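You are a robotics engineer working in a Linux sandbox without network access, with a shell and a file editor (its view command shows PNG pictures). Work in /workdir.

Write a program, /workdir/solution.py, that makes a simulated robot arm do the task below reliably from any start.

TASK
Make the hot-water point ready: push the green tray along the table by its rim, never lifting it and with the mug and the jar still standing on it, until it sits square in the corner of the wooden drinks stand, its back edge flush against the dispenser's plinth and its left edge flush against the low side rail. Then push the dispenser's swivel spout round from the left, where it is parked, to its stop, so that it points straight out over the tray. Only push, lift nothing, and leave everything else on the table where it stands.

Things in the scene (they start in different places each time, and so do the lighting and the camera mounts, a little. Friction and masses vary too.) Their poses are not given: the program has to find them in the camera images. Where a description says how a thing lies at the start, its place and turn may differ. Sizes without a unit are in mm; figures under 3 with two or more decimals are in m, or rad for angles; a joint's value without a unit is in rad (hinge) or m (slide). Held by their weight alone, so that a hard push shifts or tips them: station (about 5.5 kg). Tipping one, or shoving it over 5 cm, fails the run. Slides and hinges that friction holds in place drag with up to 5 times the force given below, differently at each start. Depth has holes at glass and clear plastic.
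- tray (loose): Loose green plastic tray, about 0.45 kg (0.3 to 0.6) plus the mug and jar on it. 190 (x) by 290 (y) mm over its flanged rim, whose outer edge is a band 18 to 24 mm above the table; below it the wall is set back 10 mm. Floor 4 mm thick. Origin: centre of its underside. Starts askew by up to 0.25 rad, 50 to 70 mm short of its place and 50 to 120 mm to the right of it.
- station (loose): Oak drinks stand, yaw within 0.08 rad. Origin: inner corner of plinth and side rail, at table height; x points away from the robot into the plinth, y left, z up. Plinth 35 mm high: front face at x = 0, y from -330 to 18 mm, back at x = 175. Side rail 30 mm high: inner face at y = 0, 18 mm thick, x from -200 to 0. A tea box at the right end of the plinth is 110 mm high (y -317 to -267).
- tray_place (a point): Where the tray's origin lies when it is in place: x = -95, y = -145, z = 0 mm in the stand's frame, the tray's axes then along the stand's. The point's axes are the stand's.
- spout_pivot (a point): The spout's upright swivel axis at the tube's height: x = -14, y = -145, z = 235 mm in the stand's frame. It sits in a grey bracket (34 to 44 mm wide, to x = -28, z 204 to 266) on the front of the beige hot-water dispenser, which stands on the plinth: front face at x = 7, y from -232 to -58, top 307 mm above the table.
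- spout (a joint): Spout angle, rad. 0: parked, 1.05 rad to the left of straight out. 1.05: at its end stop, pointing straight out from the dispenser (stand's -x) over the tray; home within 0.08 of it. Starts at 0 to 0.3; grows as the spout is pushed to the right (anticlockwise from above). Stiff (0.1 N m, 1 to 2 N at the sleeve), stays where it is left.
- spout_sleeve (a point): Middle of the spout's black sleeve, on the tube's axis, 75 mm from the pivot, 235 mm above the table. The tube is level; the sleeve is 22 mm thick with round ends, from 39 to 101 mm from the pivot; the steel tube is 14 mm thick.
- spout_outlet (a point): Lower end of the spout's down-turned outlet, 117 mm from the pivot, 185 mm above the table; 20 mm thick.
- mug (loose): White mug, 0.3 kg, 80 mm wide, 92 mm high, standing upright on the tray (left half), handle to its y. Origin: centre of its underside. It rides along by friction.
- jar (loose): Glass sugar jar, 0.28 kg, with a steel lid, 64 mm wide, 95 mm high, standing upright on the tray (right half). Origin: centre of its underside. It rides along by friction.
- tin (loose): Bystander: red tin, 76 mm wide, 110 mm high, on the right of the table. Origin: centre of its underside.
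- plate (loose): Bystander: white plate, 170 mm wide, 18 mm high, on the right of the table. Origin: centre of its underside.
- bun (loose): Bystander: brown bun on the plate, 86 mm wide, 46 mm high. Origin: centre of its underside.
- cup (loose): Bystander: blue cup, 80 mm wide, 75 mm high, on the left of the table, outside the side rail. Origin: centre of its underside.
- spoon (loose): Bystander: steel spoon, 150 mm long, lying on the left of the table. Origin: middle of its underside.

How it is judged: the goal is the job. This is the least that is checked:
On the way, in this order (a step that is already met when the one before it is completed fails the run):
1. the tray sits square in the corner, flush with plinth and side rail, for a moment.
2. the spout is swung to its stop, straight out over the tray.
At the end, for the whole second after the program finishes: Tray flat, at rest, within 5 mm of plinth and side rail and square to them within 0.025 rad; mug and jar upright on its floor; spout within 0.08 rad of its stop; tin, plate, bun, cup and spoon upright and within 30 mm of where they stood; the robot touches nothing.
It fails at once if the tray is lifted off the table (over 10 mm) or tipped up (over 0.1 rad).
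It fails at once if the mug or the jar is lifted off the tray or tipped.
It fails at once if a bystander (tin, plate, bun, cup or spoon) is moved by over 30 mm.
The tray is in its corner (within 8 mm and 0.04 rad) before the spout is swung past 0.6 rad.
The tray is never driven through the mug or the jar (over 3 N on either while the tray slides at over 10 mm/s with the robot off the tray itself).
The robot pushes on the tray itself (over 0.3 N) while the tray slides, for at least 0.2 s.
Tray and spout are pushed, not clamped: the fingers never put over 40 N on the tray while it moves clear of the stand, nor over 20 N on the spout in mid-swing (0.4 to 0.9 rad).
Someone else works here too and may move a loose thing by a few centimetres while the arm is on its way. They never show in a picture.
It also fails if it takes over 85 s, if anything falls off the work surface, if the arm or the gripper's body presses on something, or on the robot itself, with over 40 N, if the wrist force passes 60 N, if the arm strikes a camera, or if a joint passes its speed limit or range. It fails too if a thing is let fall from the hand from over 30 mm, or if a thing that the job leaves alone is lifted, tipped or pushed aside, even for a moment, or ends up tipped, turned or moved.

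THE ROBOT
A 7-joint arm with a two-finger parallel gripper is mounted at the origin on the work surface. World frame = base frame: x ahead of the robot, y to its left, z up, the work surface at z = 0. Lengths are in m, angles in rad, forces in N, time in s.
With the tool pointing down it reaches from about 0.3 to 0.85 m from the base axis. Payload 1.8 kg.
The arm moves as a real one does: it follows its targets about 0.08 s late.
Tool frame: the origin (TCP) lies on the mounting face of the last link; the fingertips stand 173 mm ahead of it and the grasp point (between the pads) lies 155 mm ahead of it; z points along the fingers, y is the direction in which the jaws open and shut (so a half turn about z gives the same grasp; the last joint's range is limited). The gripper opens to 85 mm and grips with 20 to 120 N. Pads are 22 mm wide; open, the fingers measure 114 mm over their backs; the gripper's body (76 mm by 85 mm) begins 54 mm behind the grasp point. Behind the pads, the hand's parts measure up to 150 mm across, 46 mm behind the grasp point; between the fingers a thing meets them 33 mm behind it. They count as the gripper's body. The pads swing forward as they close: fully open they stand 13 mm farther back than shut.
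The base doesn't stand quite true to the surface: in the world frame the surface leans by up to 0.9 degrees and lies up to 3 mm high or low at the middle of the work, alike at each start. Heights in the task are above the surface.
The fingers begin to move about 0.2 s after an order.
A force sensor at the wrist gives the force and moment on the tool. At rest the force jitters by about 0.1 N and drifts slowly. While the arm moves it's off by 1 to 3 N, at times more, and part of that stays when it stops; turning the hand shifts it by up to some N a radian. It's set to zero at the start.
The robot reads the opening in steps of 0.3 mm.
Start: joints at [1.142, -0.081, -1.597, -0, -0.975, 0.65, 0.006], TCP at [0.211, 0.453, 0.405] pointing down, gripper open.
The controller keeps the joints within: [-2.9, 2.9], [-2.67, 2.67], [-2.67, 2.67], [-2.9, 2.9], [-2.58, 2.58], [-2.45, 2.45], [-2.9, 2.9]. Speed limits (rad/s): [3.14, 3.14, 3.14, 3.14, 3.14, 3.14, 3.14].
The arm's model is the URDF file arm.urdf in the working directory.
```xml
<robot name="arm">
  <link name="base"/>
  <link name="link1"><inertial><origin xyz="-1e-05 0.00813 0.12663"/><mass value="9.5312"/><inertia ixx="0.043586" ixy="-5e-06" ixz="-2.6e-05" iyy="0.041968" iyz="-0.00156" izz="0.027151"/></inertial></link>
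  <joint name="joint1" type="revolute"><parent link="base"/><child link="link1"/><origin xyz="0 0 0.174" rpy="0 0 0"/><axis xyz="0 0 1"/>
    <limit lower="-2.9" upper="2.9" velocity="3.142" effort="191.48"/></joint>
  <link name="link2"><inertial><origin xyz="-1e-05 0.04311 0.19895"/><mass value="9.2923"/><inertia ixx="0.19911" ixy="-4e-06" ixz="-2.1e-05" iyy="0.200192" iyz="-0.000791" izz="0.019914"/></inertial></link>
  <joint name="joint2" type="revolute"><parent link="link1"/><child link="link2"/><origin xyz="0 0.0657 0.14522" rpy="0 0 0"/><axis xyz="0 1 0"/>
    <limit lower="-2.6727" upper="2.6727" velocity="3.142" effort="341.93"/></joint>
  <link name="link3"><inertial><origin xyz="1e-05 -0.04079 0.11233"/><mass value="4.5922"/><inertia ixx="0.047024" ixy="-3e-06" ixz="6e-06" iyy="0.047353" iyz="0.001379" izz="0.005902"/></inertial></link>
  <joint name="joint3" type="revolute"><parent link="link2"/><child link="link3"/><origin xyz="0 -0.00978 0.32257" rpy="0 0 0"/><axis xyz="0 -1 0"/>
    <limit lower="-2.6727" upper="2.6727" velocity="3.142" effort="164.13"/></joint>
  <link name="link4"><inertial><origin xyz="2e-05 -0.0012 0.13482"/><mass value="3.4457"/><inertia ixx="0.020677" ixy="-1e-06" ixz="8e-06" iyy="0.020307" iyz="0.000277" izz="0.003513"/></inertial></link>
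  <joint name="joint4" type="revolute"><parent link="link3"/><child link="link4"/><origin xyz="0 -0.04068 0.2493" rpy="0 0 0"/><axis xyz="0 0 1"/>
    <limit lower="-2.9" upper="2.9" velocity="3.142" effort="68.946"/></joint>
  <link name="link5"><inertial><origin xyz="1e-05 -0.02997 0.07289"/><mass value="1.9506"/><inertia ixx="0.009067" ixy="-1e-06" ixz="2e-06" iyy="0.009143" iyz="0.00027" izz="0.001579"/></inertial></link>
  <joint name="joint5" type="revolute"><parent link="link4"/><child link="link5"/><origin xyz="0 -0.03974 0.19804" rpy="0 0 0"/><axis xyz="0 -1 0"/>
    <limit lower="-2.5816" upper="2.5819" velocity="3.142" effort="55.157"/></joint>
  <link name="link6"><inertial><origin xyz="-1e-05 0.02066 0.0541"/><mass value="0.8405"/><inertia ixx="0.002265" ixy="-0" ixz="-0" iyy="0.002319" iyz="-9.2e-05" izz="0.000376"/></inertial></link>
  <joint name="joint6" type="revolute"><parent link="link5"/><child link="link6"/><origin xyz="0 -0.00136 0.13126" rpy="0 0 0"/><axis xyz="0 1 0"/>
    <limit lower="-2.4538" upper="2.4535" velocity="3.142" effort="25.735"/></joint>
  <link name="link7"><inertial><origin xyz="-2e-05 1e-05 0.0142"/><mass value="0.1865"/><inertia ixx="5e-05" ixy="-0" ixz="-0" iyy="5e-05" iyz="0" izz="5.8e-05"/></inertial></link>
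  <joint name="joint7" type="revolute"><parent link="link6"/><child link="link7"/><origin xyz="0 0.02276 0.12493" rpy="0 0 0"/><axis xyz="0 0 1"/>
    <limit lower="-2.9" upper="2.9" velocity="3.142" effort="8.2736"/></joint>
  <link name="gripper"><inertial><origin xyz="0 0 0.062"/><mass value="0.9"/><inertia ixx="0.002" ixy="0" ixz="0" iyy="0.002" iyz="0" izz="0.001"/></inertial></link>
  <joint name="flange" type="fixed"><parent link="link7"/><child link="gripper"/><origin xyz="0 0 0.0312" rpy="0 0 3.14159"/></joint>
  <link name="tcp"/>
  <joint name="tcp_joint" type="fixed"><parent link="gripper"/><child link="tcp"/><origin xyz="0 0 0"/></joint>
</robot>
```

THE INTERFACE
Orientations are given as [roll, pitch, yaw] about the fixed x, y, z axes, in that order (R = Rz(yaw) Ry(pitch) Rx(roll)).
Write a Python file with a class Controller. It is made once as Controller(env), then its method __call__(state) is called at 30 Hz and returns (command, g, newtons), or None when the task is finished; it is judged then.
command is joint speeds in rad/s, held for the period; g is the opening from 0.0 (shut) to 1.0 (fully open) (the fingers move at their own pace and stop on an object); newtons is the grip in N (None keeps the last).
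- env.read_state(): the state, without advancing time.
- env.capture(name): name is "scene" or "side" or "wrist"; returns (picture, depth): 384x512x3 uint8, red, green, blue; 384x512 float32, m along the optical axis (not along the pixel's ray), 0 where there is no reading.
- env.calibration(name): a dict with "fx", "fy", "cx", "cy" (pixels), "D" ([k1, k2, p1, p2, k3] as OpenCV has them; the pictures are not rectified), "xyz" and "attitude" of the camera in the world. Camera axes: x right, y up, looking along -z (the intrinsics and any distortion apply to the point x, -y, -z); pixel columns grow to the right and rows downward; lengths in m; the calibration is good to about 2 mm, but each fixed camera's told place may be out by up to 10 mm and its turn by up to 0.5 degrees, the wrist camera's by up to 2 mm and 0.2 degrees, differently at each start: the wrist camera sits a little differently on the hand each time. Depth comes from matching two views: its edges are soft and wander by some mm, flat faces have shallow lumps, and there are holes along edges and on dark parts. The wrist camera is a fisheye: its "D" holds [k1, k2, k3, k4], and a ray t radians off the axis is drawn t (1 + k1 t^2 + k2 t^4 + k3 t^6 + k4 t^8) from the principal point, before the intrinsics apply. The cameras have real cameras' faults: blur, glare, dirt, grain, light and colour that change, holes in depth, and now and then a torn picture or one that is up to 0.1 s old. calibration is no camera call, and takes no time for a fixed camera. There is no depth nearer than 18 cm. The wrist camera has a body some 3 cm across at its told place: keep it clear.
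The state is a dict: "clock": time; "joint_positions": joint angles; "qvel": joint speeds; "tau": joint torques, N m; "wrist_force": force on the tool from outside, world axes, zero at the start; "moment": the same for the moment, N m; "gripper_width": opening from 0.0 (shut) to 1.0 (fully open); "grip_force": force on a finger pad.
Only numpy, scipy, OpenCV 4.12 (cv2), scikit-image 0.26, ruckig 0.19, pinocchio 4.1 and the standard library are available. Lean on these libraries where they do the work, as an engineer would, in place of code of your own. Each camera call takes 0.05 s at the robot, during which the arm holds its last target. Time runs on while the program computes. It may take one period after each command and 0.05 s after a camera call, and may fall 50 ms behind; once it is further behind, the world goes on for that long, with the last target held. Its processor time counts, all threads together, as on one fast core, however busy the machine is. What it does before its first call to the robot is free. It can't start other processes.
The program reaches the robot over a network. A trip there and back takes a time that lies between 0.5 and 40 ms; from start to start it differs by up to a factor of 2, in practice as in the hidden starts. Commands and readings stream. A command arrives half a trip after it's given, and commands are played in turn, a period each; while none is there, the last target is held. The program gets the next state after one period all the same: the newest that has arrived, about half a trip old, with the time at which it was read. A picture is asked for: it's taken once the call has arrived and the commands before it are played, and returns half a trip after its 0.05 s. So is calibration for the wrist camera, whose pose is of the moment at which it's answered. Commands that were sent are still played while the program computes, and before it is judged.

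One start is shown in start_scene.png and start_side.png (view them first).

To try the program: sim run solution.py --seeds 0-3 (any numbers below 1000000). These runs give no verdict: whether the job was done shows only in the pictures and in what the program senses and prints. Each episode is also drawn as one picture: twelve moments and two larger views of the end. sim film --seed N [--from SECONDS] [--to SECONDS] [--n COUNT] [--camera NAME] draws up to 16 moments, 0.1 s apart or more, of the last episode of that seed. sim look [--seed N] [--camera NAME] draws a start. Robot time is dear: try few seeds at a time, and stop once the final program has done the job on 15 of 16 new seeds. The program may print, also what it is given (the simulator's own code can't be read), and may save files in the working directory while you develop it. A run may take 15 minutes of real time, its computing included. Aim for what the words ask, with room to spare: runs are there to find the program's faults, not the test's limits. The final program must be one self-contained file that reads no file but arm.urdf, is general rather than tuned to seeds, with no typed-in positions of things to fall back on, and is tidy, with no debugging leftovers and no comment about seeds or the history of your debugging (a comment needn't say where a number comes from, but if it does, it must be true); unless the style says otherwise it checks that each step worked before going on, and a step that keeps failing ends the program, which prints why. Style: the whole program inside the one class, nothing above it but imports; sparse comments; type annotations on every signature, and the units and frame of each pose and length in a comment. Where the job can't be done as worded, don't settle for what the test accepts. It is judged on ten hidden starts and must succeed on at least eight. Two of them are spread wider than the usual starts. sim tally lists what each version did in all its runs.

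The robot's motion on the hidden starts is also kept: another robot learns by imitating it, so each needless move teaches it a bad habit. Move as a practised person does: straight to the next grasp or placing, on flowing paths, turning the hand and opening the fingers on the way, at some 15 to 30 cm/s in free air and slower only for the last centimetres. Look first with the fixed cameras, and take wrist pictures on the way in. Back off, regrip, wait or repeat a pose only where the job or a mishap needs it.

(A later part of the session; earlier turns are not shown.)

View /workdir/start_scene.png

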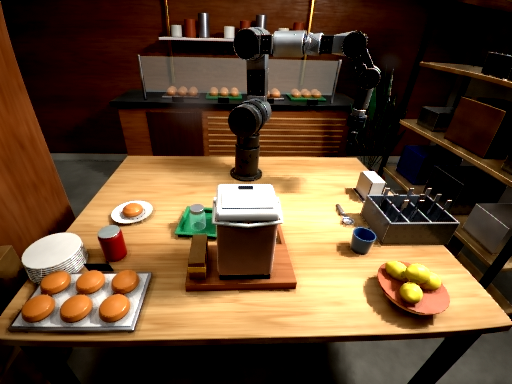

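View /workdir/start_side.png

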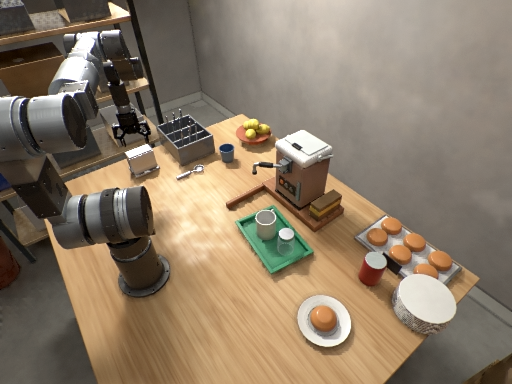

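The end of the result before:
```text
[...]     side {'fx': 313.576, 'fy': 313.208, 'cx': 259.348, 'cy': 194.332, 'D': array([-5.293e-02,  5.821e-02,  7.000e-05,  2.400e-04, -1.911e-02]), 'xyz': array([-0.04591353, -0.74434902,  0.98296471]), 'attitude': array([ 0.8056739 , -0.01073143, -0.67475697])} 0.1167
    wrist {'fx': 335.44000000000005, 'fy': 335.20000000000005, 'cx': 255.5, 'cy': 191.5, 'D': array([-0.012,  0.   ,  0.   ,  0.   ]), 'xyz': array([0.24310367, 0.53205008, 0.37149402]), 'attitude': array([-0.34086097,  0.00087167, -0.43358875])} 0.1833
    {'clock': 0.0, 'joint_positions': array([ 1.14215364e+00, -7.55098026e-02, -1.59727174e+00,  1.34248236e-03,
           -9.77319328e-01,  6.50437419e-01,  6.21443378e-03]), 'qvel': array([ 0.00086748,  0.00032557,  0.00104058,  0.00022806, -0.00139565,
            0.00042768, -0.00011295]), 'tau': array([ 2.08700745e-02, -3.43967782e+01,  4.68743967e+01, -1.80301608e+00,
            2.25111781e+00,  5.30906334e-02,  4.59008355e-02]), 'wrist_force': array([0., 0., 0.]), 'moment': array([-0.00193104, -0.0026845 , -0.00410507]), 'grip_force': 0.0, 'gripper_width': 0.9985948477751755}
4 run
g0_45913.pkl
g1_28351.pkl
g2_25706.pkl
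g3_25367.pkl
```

```bash
cd /workdir; cat > dev/common.py <<'E'
import numpy as np, cv2, pickle, glob, pinocchio as pin
from scipy.spatial.transform import Rotation as Rot
np.set_printoptions(precision=4,suppress=True,linewidth=160)
def rays(cal,fish):
    K=np.array([[cal['fx'],0,cal['cx']],[0,cal['fy'],cal['cy']],[0,0,1]])
    u,v=np.meshgrid(np.arange(512.),np.arange(384.))
    p=np.stack([u,v],-1).reshape(-1,1,2)
    n=(cv2.fisheye.undistortPoints if fish else cv2.undistortPoints)(p,K,np.array(cal['D'])).reshape(384,512,2)
    return np.dstack([n[...,0],-n[...,1],-np.ones((384,512))])
def cloud(dep,cal,fish=False):
    R=Rot.from_euler('xyz',cal['attitude']).as_matrix()
    return (rays(cal,fish)*dep[...,None])@R.T+cal['xyz']
def top(P,rgb,ok,x0=0.2,x1=1.0,y0=-0.55,y1=0.35,res=0.001,zmax=0.12,r=1):
    W=int((y1-y0)/res);H=int((x1-x0)/res)
    im=np.zeros((H,W,3),np.uint8);hm=np.zeros((H,W,3),np.uint8)
    p=P[ok];c=rgb[ok];o=np.argsort(p[:,2]);p=p[o];c=c[o]
    i=((x1-p[:,0])/res).astype(int);j=((y1-p[:,1])/res).astype(int)
    m=(i>=r)&(i<H-r)&(j>=r)&(j<W-r)
    col=cv2.applyColorMap((np.clip((p[:,2]+0.01)/(zmax+.01),0,1)*255).astype(np.uint8)[:,None],cv2.COLORMAP_TURBO)[:,0]
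    for a in range(-r,r+1):
        for b in range(-r,r+1):
            im[i[m]+a,j[m]+b]=c[m][:,::-1];hm[i[m]+a,j[m]+b]=col[m]
    return np.hstack([im,hm])
model=pin.buildModelFromUrdf('/workdir/arm.urdf');data=model.createData();tcp=model.getFrameId('tcp')
def fk(q):
    pin.framesForwardKinematics(model,data,np.array(q));return data.oMf[tcp].copy()
E
cat > dev/v1.py <<'E'
from common import *
f=sorted(glob.glob('../data/g*'))
d=pickle.load(open(f[3],'rb'))
ims=[]
for n in ('side','scene'):
    (rgb,dep),cal=d[n]
    P=cloud(dep,cal)
    ims.append(top(P,rgb,dep>0,zmax=0.06))
cv2.imwrite('../pics/t.png',np.vstack(ims))
(rgb,dep),cal=d['side']
cv2.imwrite('../pics/u.png',cv2.resize(rgb[110:290,200:380,::-1],None,fx=5,fy=5,interpolation=cv2.INTER_CUBIC))
T=fk(d['state']['joint_positions']);print(T)
cal=d['wrist'][1]
C=pin.SE3(Rot.from_euler('xyz',cal['attitude']).as_matrix(),cal['xyz'])
print(T.inverse()*C)
E
cd dev; python v1.py
```

View /workdir/pics/t.png

View /workdir/pics/u.png

```text
  R =
   0.421249    0.906934 -0.00448749
   0.906911   -0.421271 -0.00658235
-0.00786021 -0.00129695   -0.999968
  p = 0.210283 0.453518  0.40159

  R =
  0.00124125     0.945063     0.326885
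    0.999999  -0.00102853 -0.000823606
-0.000442147     0.326886    -0.945064
  p =   0.0852837 -0.00326966   0.0294349
```

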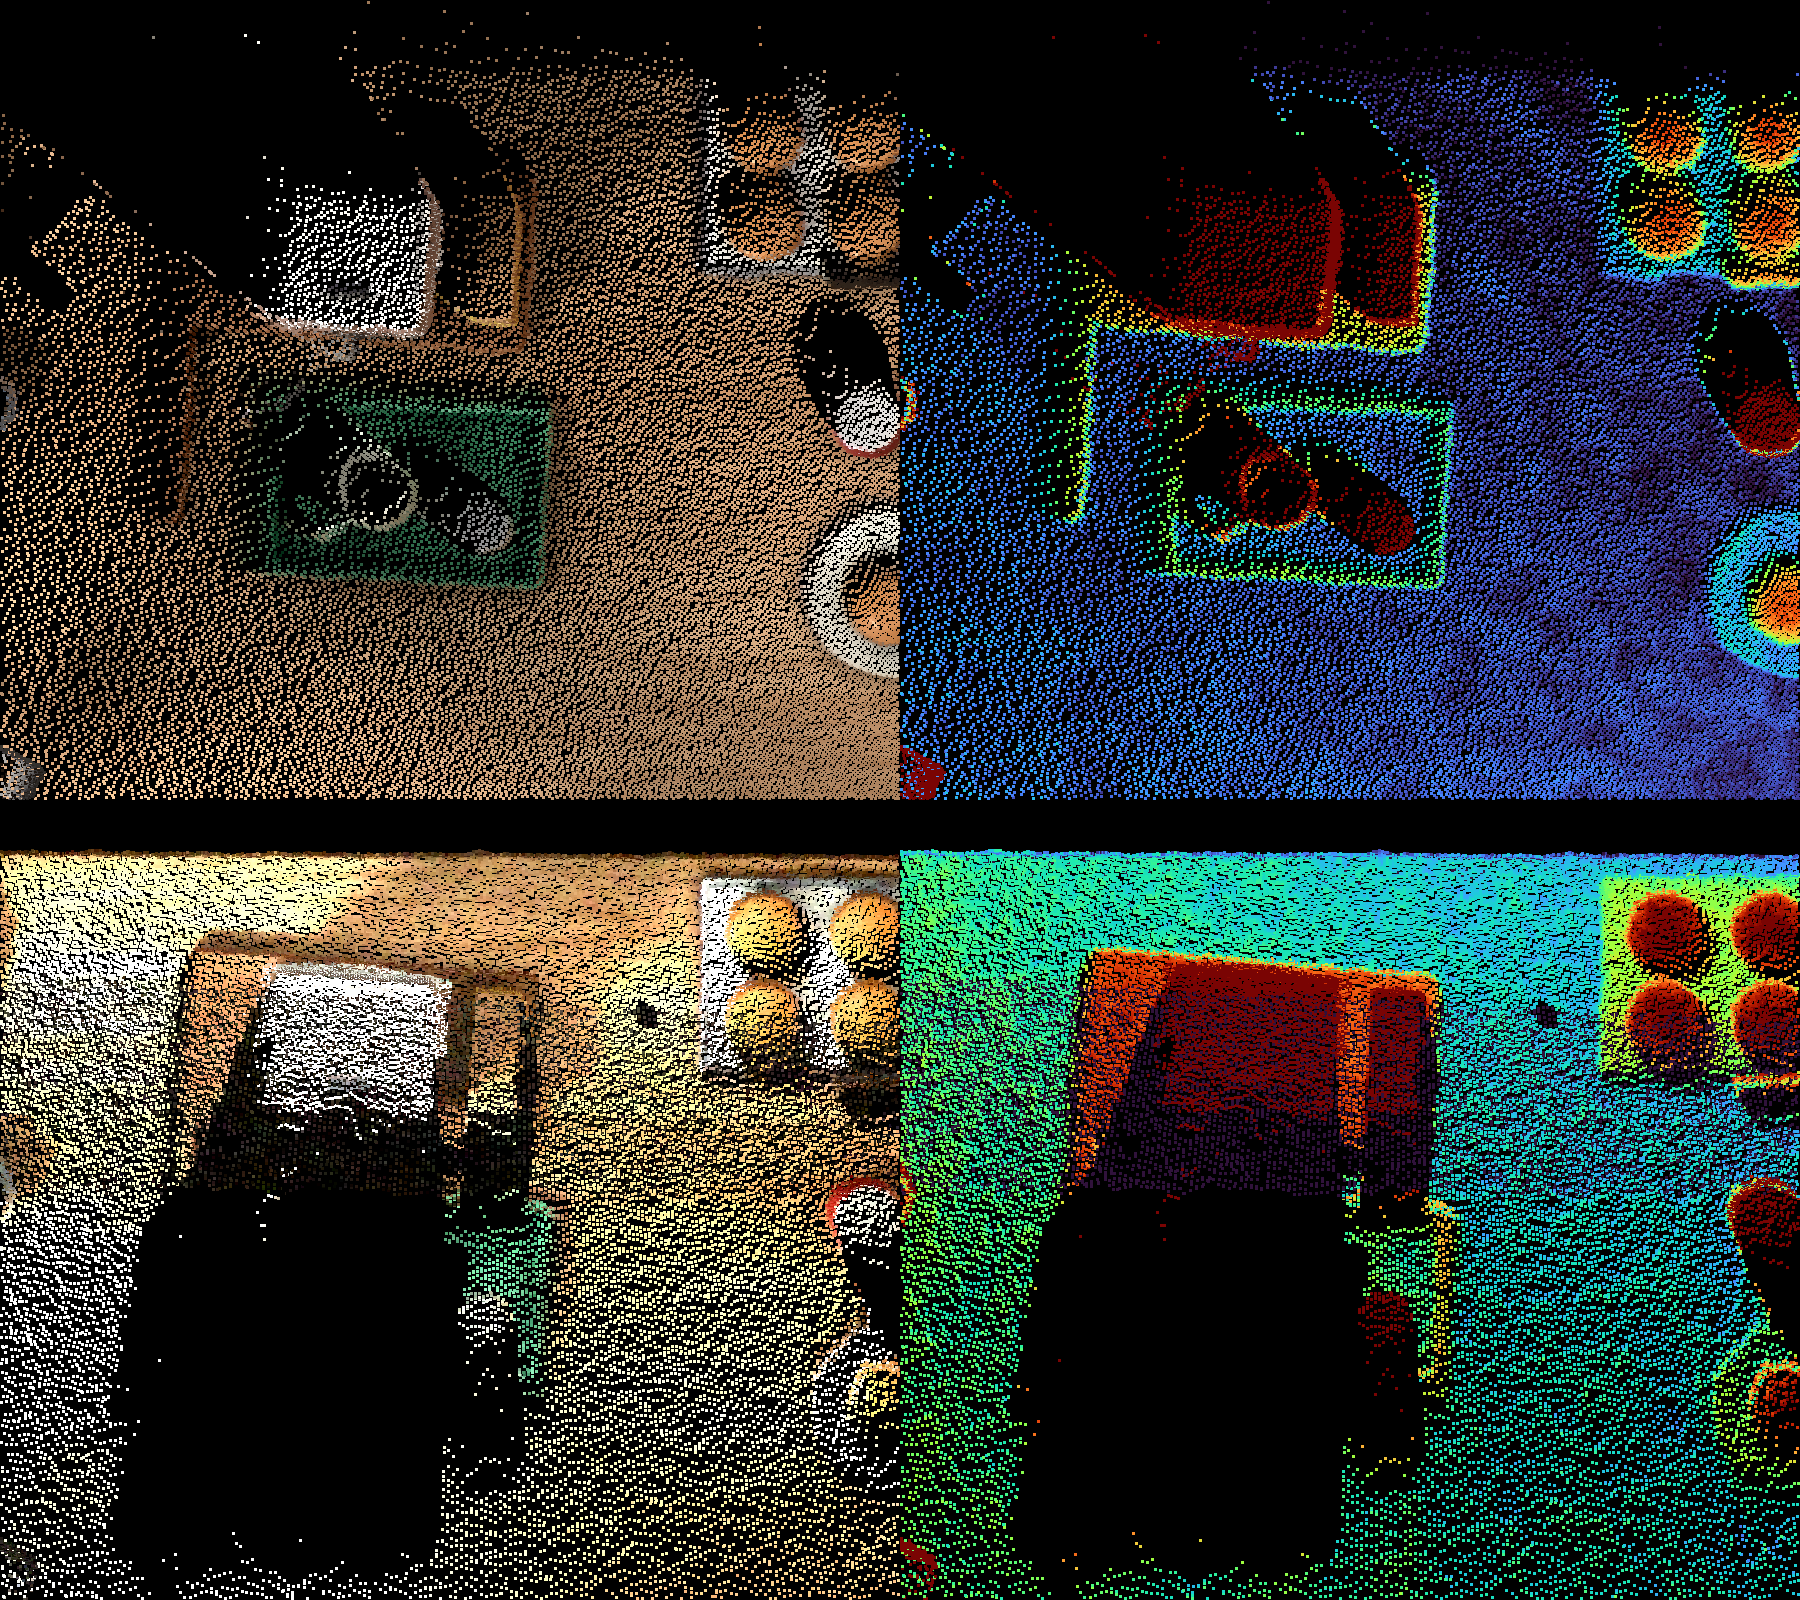

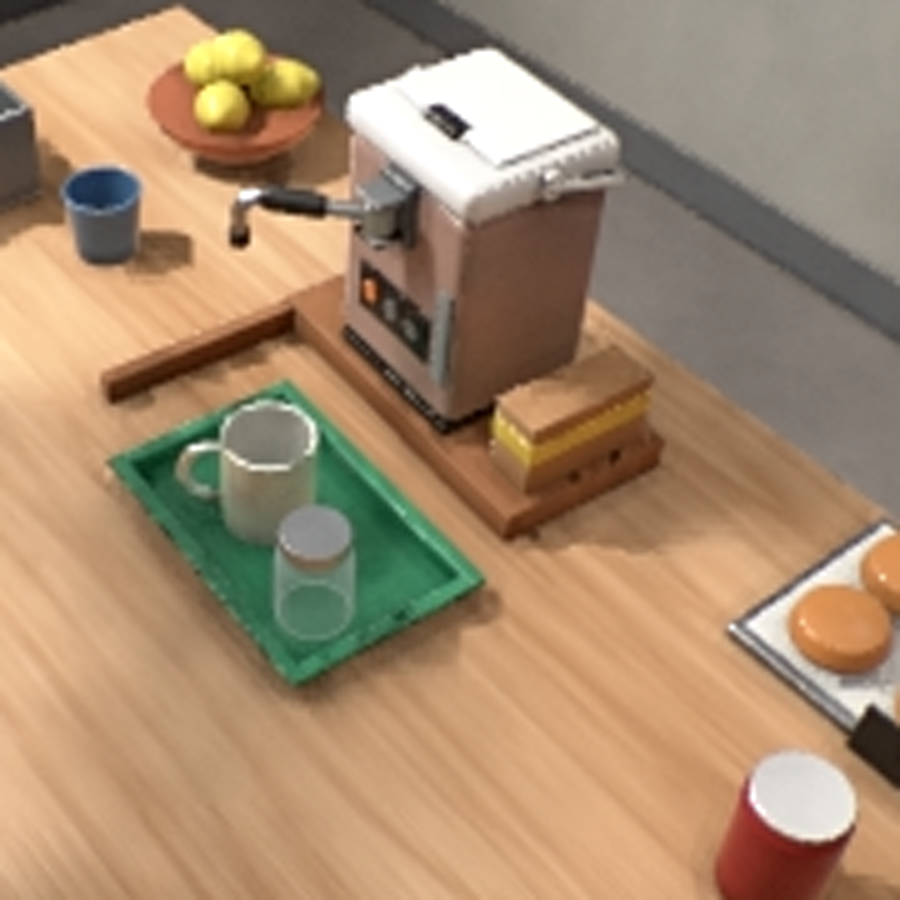

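```bash
cd /workdir/dev; cat > ik.py <<'E'
from common import *
def rot(az,tilt): return Rot.from_euler('ZYX',[az,-tilt,np.pi]).as_matrix()
q0=np.array([1.142,-0.081,-1.597,0,-0.975,0.65,0.006])
def ik(p,q):
    R=rot(p[3],p[4]);t=p[:3]-0.16*R[:,2]
    for i in range(300):
        T=fk(q);e=np.r_[t-T.translation,pin.log3(R@T.rotation.T)]
        J=pin.computeFrameJacobian(model,data,q,tcp,pin.LOCAL_WORLD_ALIGNED)
        Ji=J.T@np.linalg.inv(J@J.T+1e-5*np.eye(6))
        g=(q0-q)*np.array([0,0,0,0,1,1,0])
        q=q+0.3*Ji@e+0.1*(np.eye(7)-Ji@J)@g
    return q,np.linalg.norm(e),np.linalg.svd(J)[1][-1]
print(rot(0,0.4))
q=q0
for p in [(0.5,-0.25,.15,1.57,.4),(0.5,-0.25,.01,1.57,.4),(0.55,-0.1,.01,1.57,.4),(0.65,-0.3,.01,1.8,.4),(0.35,-0.0,.01,0,.4),(0.3,-0.0,.01,0,.4),(0.55,-0.0,.01,0,.4),(0.63,.1,.22,-1.05,.45),(0.56,0,.22,0,.45),(0.75,.1,.22,-1.05,.45)]:
    q,e,s=ik(np.array(p),q);print(p,q,round(e,5),round(s,3))
E
python ik.py
cat > survey.py <<'E'
import pickle, time, numpy as np, os, cv2, pinocchio as pin
from scipy.spatial.transform import Rotation as Rot
from scipy.interpolate import make_interp_spline
DT=1/30
def rot(az,tilt): return Rot.from_euler('ZYX',[az,-tilt,np.pi]).as_matrix()
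class Controller:
    def __init__(s, env):
        s.env=env; s.m=pin.buildModelFromUrdf('arm.urdf'); s.d=s.m.createData(); s.f=s.m.getFrameId('tcp')
        s.gen=s.run(); s.log=[]; s.pics=[]; s.g=1.0
    def fk(s,q):
        pin.framesForwardKinematics(s.m,s.d,q); return s.d.oMf[s.f].copy()
    def __call__(s, st):
        s.st=st
        r=next(s.gen,None)
        if r is None:
            pickle.dump((s.log,s.pics),open('/workdir/data/s%d.pkl'%int(abs(s.env.calibration('side')['xyz'][0])*1e6),'wb'))
            return None
        s.log.append((st,s.q.copy(),s.p.copy()))
        return r,s.g,None
    def snap(s,n,tag):
        a=s.env.read_state(); im=s.env.capture(n); b=s.env.read_state(); c=s.env.calibration(n); e=s.env.read_state()
        s.pics.append(dict(name=n,tag=tag,im=im,cal=c,a=a,b=b,e=e,q=s.q.copy()))
        return im,c
    def step(s,p):
        s.p=p;R=rot(p[3],p[4]);t=p[:3]-0.16*R[:,2];q=s.q.copy()
        for i in range(2):
            T=s.fk(q);e=np.r_[t-T.translation,pin.log3(R@T.rotation.T)]
            J=pin.computeFrameJacobian(s.m,s.d,q,s.f,pin.LOCAL_WORLD_ALIGNED)
            Ji=J.T@np.linalg.inv(J@J.T+1e-5*np.eye(6))
            q=q+Ji@e+(0.02 if i==0 else 0)*(np.eye(7)-Ji@J)@((s.q0-q)*np.array([0,0,0,0,1,1,0]))
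        v=np.clip((q-s.q)/DT,-2.5,2.5); s.q=s.q+v*DT
        return v
    def go(s,p,T,snaps=()):
        sp=make_interp_spline([0,T],[s.p,p],k=5,bc_type=([(1,np.zeros(5)),(2,np.zeros(5))],)*2)
        n=round(T/DT)
        for i in range(1,n+1):
            if i in [int(f*n) for f in snaps]: s.snap('wrist','moving')
            yield s.step(sp(T*i/n))
    def rest(s,tag,side=False):
        for i in range(10): yield s.step(s.p)
        s.snap('wrist',tag)
        if side: s.snap('side',tag)
    def run(s):
        s.q=s.st['joint_positions'].copy(); s.q0=s.q.copy()
        T=s.fk(s.q);R=T.rotation
        s.p=np.r_[T.translation+0.16*R[:,2],np.arctan2(R[1,0],R[0,0]),0]
        (rgb,dep),c=s.snap('side','start'); s.snap('wrist','start')
        h=cv2.cvtColor(rgb,cv2.COLOR_RGB2HSV); m=(h[...,0]>55)&(h[...,0]<95)&(h[...,1]>90)&(dep>0)
        v,u=np.nonzero(m)
        P=np.c_[(u-c['cx'])/c['fx'],-(v-c['cy'])/c['fy'],-np.ones(len(u))]*dep[m][:,None]@Rot.from_euler('xyz',c['attitude']).as_matrix().T+c['xyz']
        P=P[abs(P[:,2])<0.05]; x,y=np.median(P[:,:2],0); print(x,y)
        yield from s.go(np.array([x-0.08,y-0.02,0.2,1.57,0.4]),3,(0.7,0.8))
        yield from s.rest('over')
        yield from s.go(np.array([x,y-0.19,0.13,1.57,0.4]),1.3,(0.5,))
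        yield from s.rest('high')
        yield from s.go(np.array([x,y-0.19,0.04,1.57,0.4]),1,(0.5,))
        yield from s.rest('low',True)
        yield from s.go(np.array([x-0.16,y-0.19,0.05,0.8,0.4]),1.2)
        yield from s.go(np.array([x-0.15,y,0.04,0,0.4]),1.2)
        yield from s.rest('front',True)
        s.g=0
        yield from s.go(np.array([x-0.06,y+0.12,0.2,-0.5,0.45]),1.5,(0.7,))
        yield from s.rest('up')
        yield from s.go(np.array([x+0.0,y+0.22,0.27,-1.0,0.45]),1.2)
        yield from s.rest('spout',True)
E
cd ..; sim run dev/survey.py --seeds 0-1
```

```text
[[ 0.9211 -0.      0.3894]
 [ 0.     -1.     -0.    ]
 [ 0.3894  0.     -0.9211]]
(0.5, -0.25, 0.15, 1.57, 0.4) [-0.6915  0.3945 -1.3029  0.3075 -1.0093  0.6917 -2.2609] 0.0 0.214
(0.5, -0.25, 0.01, 1.57, 0.4) [-0.6875  0.5556 -1.3946  0.3079 -0.8999  0.5588 -2.3337] 0.0 0.219
(0.55, -0.1, 0.01, 1.57, 0.4) [-0.4422  0.4634 -1.5249  0.3694 -0.8486  0.4989 -2.1303] 0.0 0.227
(0.65, -0.3, 0.01, 1.8, 0.4) [-0.5901  1.14   -0.5073  0.2756 -1.0375  0.7482 -2.3707] 0.0 0.126
(0.35, -0.0, 0.01, 0, 0.4) [ 0.0168 -2.0105 -3.1502 -0.0065 -0.9739  0.6281  0.0153] 0.0 0.076
(0.3, -0.0, 0.01, 0, 0.4) [ 0.0244 -1.8464 -3.0118 -0.0095 -1.3564  0.2199  0.0224] 2e-05 0.084
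(0.55, -0.0, 0.01, 0, 0.4) [ 0.0083 -3.1749 -3.8803 -0.0036 -1.1453  0.8909  0.006 ] 0.0 0.21
(0.63, 0.1, 0.22, -1.05, 0.45) [ 0.5128 -4.1557 -4.7185 -0.7327 -1.3713  1.0624  0.9623] 0.0 0.214
(0.56, 0, 0.22, 0, 0.45) [ 0.0093 -3.8049 -4.0137 -0.0066 -1.3471  1.1357  0.0032] 0.0 0.225
(0.75, 0.1, 0.22, -1.05, 0.45) [ 0.4079 -4.4074 -5.1751 -0.5794 -1.2849  0.9468  1.0636] 0.0 0.167
seed 0: ran (14.79 s)
  peaks (forces smoothed over 0.04 s; joint_speed as a share of its limit): {'wrist_N': 5.74, 'joint_speed': 0.76}
  printed:
    0.5060992659106487 -0.09148926597076223
seed 1: ran (14.84 s)
  peaks (forces smoothed over 0.04 s; joint_speed as a share of its limit): {'wrist_N': 6.03, 'joint_speed': 0.74}
  printed:
    0.5449442688364305 -0.10008624258366627
seed 0 drawn, picture: /workdir/pics/film_6_0.png
seed 1 drawn, picture: /workdir/pics/film_6_1.png
2 run
```

View /workdir/pics/film_6_0.png

```bash
cd /workdir/dev; cat > v2.py <<'E'
from common import *
import sys
for k,f in enumerate(sorted(glob.glob('../data/s*'))):
    log,pics=pickle.load(open(f,'rb'))
    ims=[]
    for p in pics:
        if p['name']=='wrist':
            cal=p['cal'];C=pin.SE3(Rot.from_euler('xyz',cal['attitude']).as_matrix(),cal['xyz'])
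            X=fk(p['e']['joint_positions']).inverse()*C
            print(p['tag'],np.array([p[k]['clock'] for k in 'abe']),X.translation*1000,pin.log3(X.rotation),'sag',(fk(p['e']['joint_positions']).translation-fk(p['q']).translation)*1000, p['e']['wrist_force'])
            if p['tag'] not in('moving','start'):
                d=cv2.applyColorMap((np.clip(p['im'][1]/0.5,0,1)*255).astype(np.uint8),cv2.COLORMAP_TURBO)
                ims.append(np.hstack([p['im'][0][...,::-1],d]))
    cv2.imwrite('../pics/w%d.png'%k,np.vstack([np.hstack(ims[i:i+2]) for i in (0,2,4)]))
E
python v2.py
```

View /workdir/pics/w0.png

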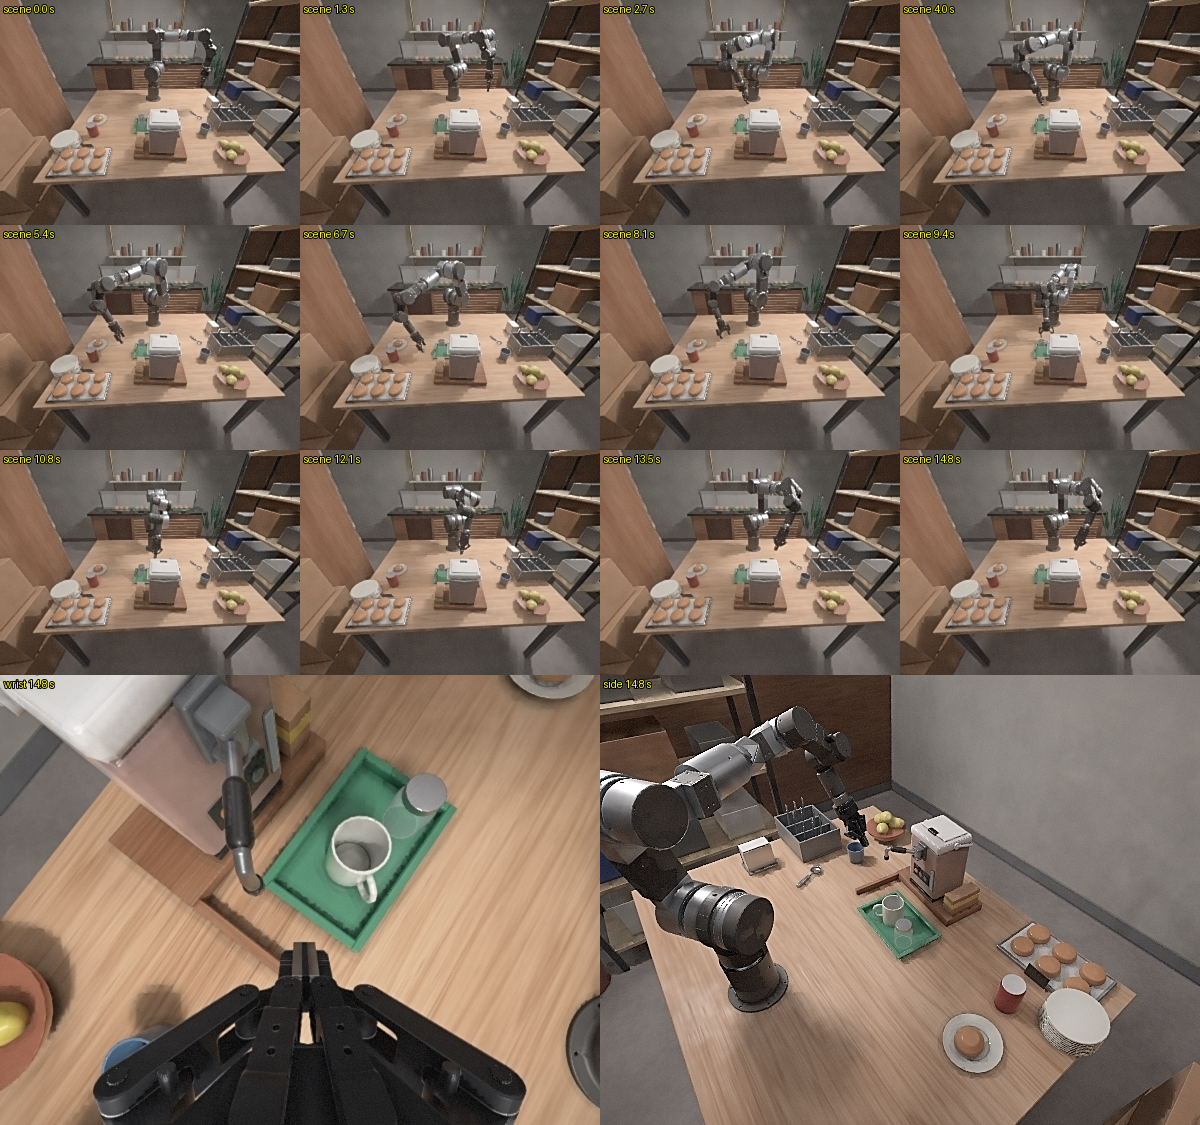

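```text
start [0.0583 0.1167 0.125 ] [85.2762 -3.2246 29.4651] [2.0418 2.0396 0.3423] sag [-0.011   0.0064  0.018 ] [ 0.0533 -0.159   0.0308]
moving [2.1583 2.225  2.2333] [87.3211 -4.313  29.6566] [2.0427 2.0388 0.3428] sag [-4.5567  2.1707  0.7923] [-0.6922 -3.7473  2.1309]
moving [2.5667 2.6333 2.6417] [86.5818 -3.7971 29.6645] [2.0422 2.0394 0.3427] sag [-4.1317  1.2219  0.5208] [-1.1605 -2.5168  1.8261]
over [3.6083 3.675  3.6833] [85.3009 -3.2274 29.459 ] [2.0418 2.0396 0.3423] sag [ 0.1601 -0.4632  2.7025] [-2.6666 -0.0252  1.9644]
moving [4.2833 4.35   4.3583] [87.2606 -4.0347 29.158 ] [2.0437 2.0391 0.3423] sag [-0.6114  3.1907  2.5755] [-0.2535 -2.953   1.4327]
high [5.3917 5.4583 5.4667] [85.3044 -3.204  29.4525] [2.0418 2.0396 0.3422] sag [ 0.492  -0.5214  3.8193] [-2.6672 -0.2409  1.9977]
moving [5.9333 6.     6.0083] [85.6913 -3.0414 28.0774] [2.0414 2.0385 0.3421] sag [ 0.4792 -0.9349  6.4327] [-1.8453 -0.012   1.1623]
low [6.875  6.9417 6.95  ] [85.2694 -3.2334 29.5173] [2.0417 2.0397 0.3422] sag [ 0.2998 -1.0547  2.8175] [-2.6282 -0.0323  2.4045]
front [9.7417 9.8083 9.8167] [85.2635 -3.1801 29.4653] [2.0416 2.0398 0.3424] sag [ 0.857  -1.0889  2.0573] [ 3.8969 -4.0582  1.9532]
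moving [10.8667 10.925  10.9333] [85.2618 -3.2175 29.4748] [2.0418 2.0396 0.3423] sag [-3.099  -2.3781 -3.2911] [ 4.1069 -4.8843  2.8428]
up [11.7667 11.825  11.8333] [85.2894 -3.2108 29.4674] [2.0418 2.0397 0.3423] sag [0.0881 0.1592 2.2895] [ 3.8206 -6.3556  2.0962]
spout [13.3667 13.425  13.4333] [85.2673 -3.2164 29.4707] [2.0418 2.0396 0.3422] sag [ 0.0148 -0.3005  3.4394] [ 1.9842 -8.4496  2.5227]
start [0.0583 0.125  0.1333] [85.285  -3.2041 29.4535] [2.0418 2.0397 0.3423] sag [-0.0126  0.0139  0.0401] [-0.0748  0.0142 -0.0486]
moving [2.1667 2.225  2.2417] [87.3781 -4.4464 29.6501] [2.0427 2.0389 0.3429] sag [-4.8469  2.0619  0.867 ] [ 3.7348 -3.1353 -0.5612]
moving [2.575  2.6417 2.65  ] [85.296  -3.2005 29.4627] [2.0418 2.0396 0.3422] sag [-4.328   1.0262  0.502 ] [ 2.3902 -1.6739  0.1526]
over [3.6167 3.6833 3.6917] [85.2856 -3.2052 29.4628] [2.0418 2.0396 0.3423] sag [ 0.1376 -0.4301  2.9626] [ 0.9733  0.4585 -0.9614]
moving [4.2917 4.35   4.3583] [85.2784 -3.1996 29.4595] [2.0418 2.0396 0.3423] sag [-1.4     4.97    3.7227] [ 3.539  -1.4461  0.7283]
high [5.3917 5.4583 5.4667] [85.3401 -3.1742 29.4437] [2.0418 2.0395 0.3422] sag [ 0.6555 -0.2799  4.1146] [ 0.8627  0.6363 -0.703 ]
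moving [5.9333 5.9917 6.0083] [85.6366 -2.9293 28.0417] [2.041  2.0382 0.3419] sag [ 0.5991 -1.0639  6.983 ] [ 1.46    0.1246 -1.7105]
low [6.875  6.9417 6.95  ] [85.2659 -3.2278 29.4657] [2.0418 2.0397 0.3423] sag [ 0.5334 -1.1621  3.296 ] [ 1.1498  0.6753 -0.8742]
front [9.75   9.8167 9.825 ] [85.2786 -3.2088 29.4572] [2.0418 2.0396 0.3423] sag [ 0.9107 -1.1046  2.3507] [-4.9366 -0.1139 -0.6275]
moving [10.8917 10.9583 10.9667] [85.275  -3.2078 29.4607] [2.0418 2.0396 0.3423] sag [-2.4707 -1.3682 -1.5836] [-5.3579  3.9623  1.5681]
up [11.8    11.8667 11.875 ] [85.2431 -3.1855 29.4951] [2.0417 2.0396 0.3423] sag [0.1289 0.1753 2.5706] [-6.0908  1.3436 -1.2594]
spout [13.4083 13.4667 13.4833] [85.3018 -3.2003 29.4597] [2.0417 2.0397 0.3423] sag [ 0.0091 -0.2732  3.7145] [-6.2684  3.3821 -0.9426]
```

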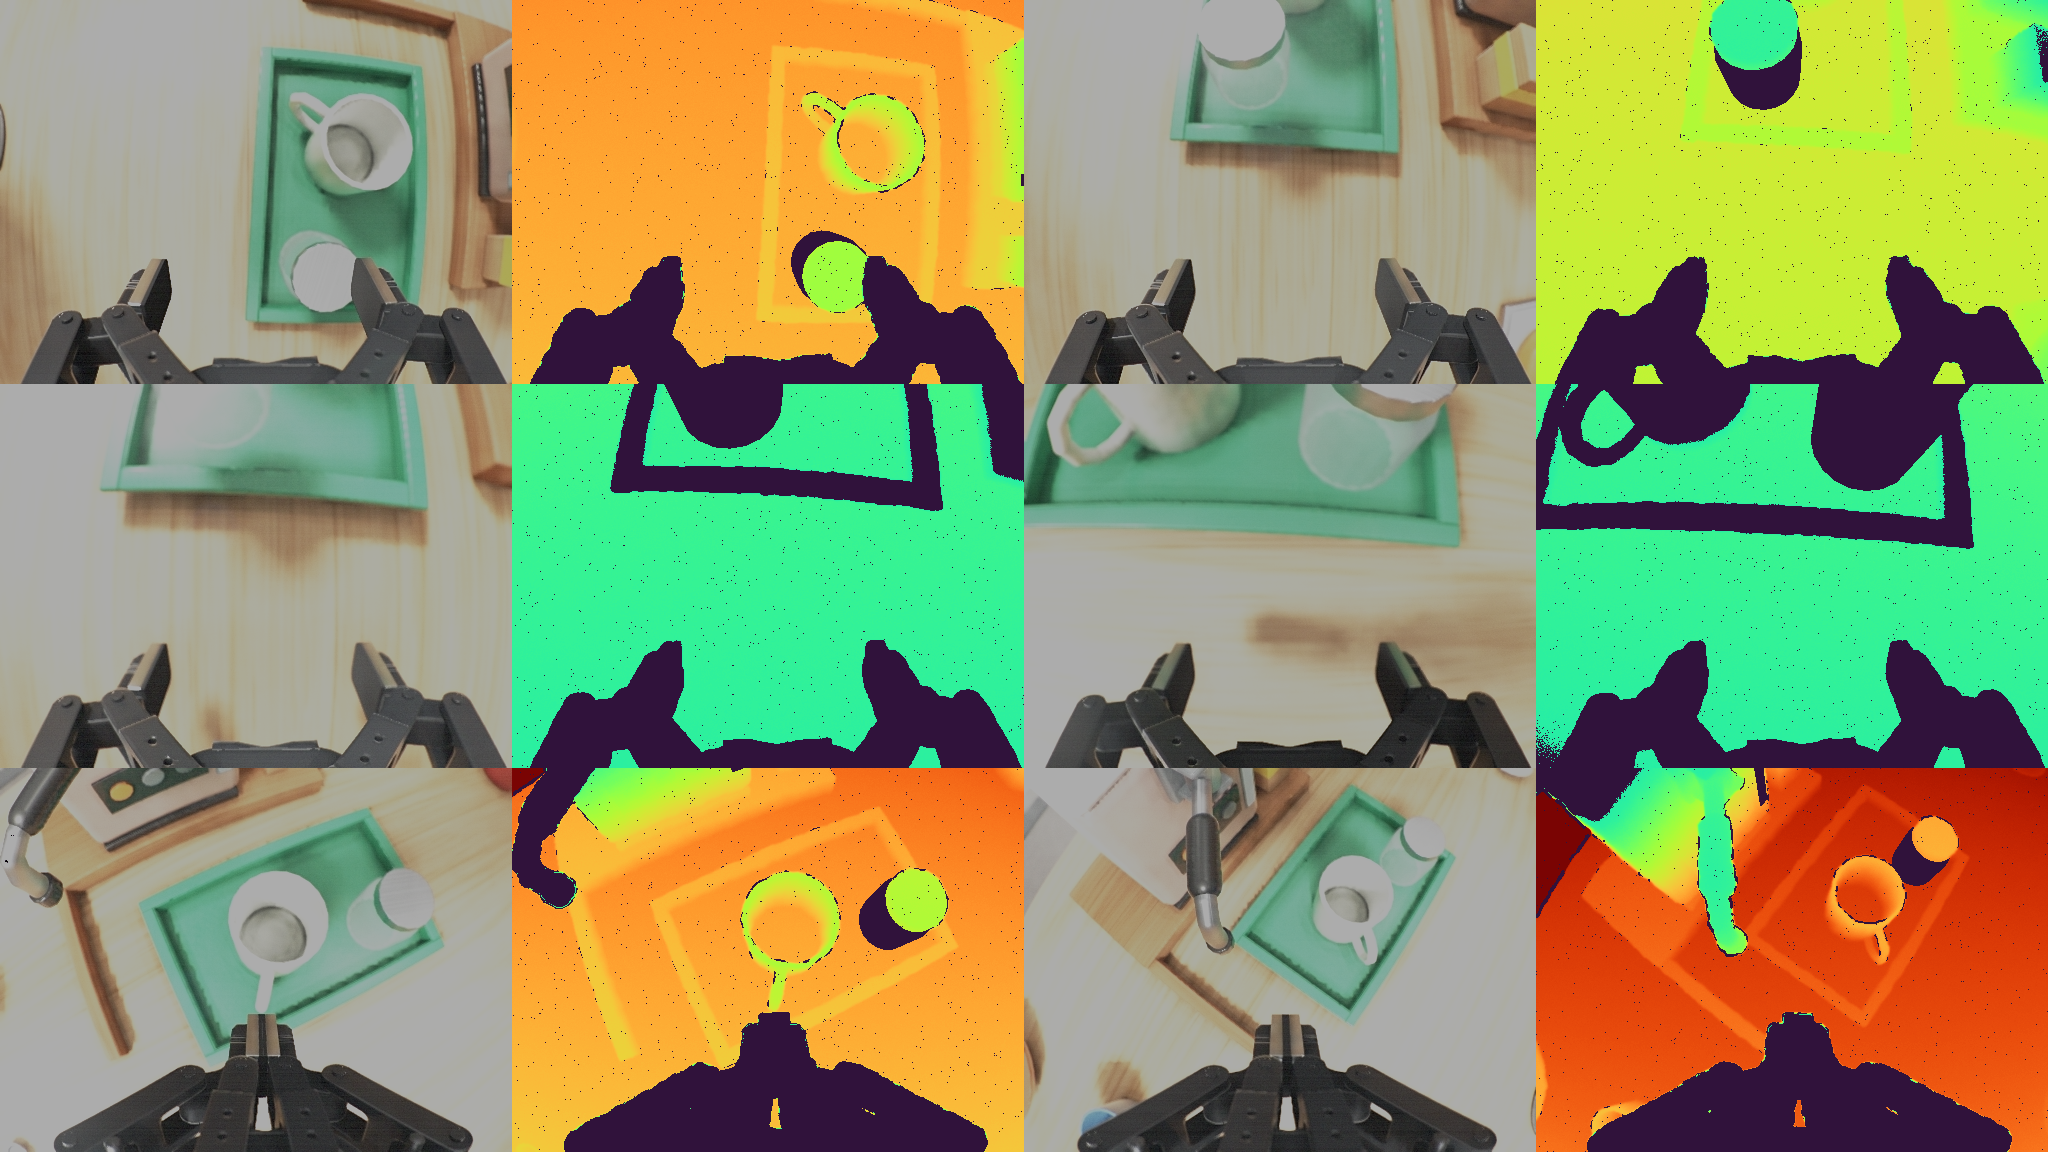

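```bash
cd /workdir/dev; python -c "import matplotlib" ; cat >> common.py <<'E'
def plot(panels,fn,W=1500,H=230):
    out=[]
    cols=[(0,0,255),(0,160,0),(255,0,0),(0,160,200),(200,0,200),(160,160,0),(0,0,0)]
    for title,t,Y in panels:
        Y=np.asarray(Y,float).reshape(len(t),-1);im=np.full((H,W,3),255,np.uint8)
        lo,hi=np.nanmin(Y),np.nanmax(Y);hi+=1e-9
        X=lambda x:60+(x-t[0])/(t[-1]-t[0])*(W-70);V=lambda y:H-15-(y-lo)/(hi-lo)*(H-35)
        st=10**np.floor(np.log10((hi-lo)/2));st*=2 if (hi-lo)/st>10 else 1
        for y in np.arange(np.ceil(lo/st)*st,hi,st):
            cv2.line(im,(60,int(V(y))),(W,int(V(y))),(220,220,220));cv2.putText(im,'%.3g'%round(y,8),(0,int(V(y))+4),0,.4,(0,0,0))
        for x in np.arange(np.ceil(t[0]),t[-1]):
            cv2.line(im,(int(X(x)),0),(int(X(x)),H),(220,220,220));cv2.putText(im,'%d'%x,(int(X(x)),H-2),0,.4,(0,0,0))
        for k in range(Y.shape[1]): cv2.polylines(im,[np.c_[X(np.array(t)),V(Y[:,k])].astype(np.int32)],False,cols[k%7],1,cv2.LINE_AA)
        cv2.putText(im,title,(70,14),0,.5,(0,0,0));out.append(im)
    cv2.imwrite(fn,np.vstack(out))
E
cat > v3.py <<'E'
from common import *
log,pics=pickle.load(open(sorted(glob.glob('../data/s*'))[0],'rb'))
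t=np.array([l[0]['clock'] for l in log]);q=np.array([l[0]['joint_positions'] for l in log]);r=np.array([l[1] for l in log])
F=np.array([l[0]['wrist_force'] for l in log]);M=np.array([l[0]['moment'] for l in log])
P=np.array([fk(x).translation for x in q]);Pr=np.array([fk(x).translation for x in r])
Ft=np.array([fk(x).rotation.T@f for x,f in zip(q,F)])
plot([('q-ref',t,np.clip(q-r,-.02,.02)),('P-ref mm',t,np.clip((P-Pr)*1000,-15,15)),('speed',t,np.linalg.norm(np.gradient(P,t,axis=0),axis=1)),('F',t,F),('Ftool',t,Ft),('M',t,M),('q',t,q)],'../pics/p.png')
print((q-r)[:20]);print(np.diff(t)[:30])
E
python v3.py
```

View /workdir/pics/p.png

```text
[[-0.0011  0.008   0.0077  0.0013 -0.0005  0.0071 -0.0011]
 [-0.001   0.0082  0.0079  0.0014 -0.0005  0.0071 -0.001 ]
 [-0.0008  0.0084  0.0082  0.0014 -0.0004  0.0071 -0.0006]
 [-0.0005  0.0076  0.0079  0.0015 -0.0004  0.0054 -0.0001]
 [ 0.0002  0.0059  0.0086  0.0014 -0.0003  0.0043  0.0009]
 [ 0.0013  0.0049  0.0106  0.0013  0.0004  0.0039  0.0024]
 [ 0.0026  0.005   0.0128  0.0013  0.0013  0.0037  0.0043]
 [ 0.0042  0.0061  0.0143  0.0013  0.0019  0.0044  0.0068]
 [ 0.0063  0.008   0.0156  0.0009  0.0027  0.0055  0.009 ]
 [ 0.0088  0.0103  0.0169  0.0007  0.0038  0.0066  0.011 ]
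 [ 0.0111  0.0128  0.0186  0.0007  0.0052  0.0077  0.0131]
 [ 0.0131  0.0155  0.0206  0.0004  0.0068  0.0089  0.0156]
 [ 0.015   0.0183  0.023  -0.0001  0.0087  0.01    0.0182]
 [ 0.017   0.0212  0.0255 -0.0005  0.0108  0.0113  0.0211]
 [ 0.0191  0.0242  0.0284 -0.0008  0.0124  0.0122  0.0242]
 [ 0.0213  0.0273  0.0313 -0.0011  0.0131  0.0135  0.0274]
 [ 0.0235  0.0305  0.0341 -0.0015  0.0133  0.015   0.0309]
 [ 0.026   0.0338  0.037  -0.0019  0.0136  0.0165  0.0345]
 [ 0.0287  0.0372  0.0398 -0.0025  0.014   0.0177  0.0384]
 [ 0.0315  0.0405  0.0426 -0.0033  0.0146  0.0188  0.0425]]
[0.1583 0.0334 0.0333 0.0333 0.0334 0.0333 0.0333 0.0334 0.0333 0.0333 0.0334 0.0333 0.0333 0.0334 0.0333 0.0333 0.0334 0.0333 0.0333 0.0334 0.0333 0.0333
 0.0334 0.0333 0.0333 0.0334 0.0333 0.0333 0.0334 0.0333]
Traceback (most recent call last):
  File "<string>", line 1, in <module>
    import matplotlib
ModuleNotFoundError: No module named 'matplotlib'
```

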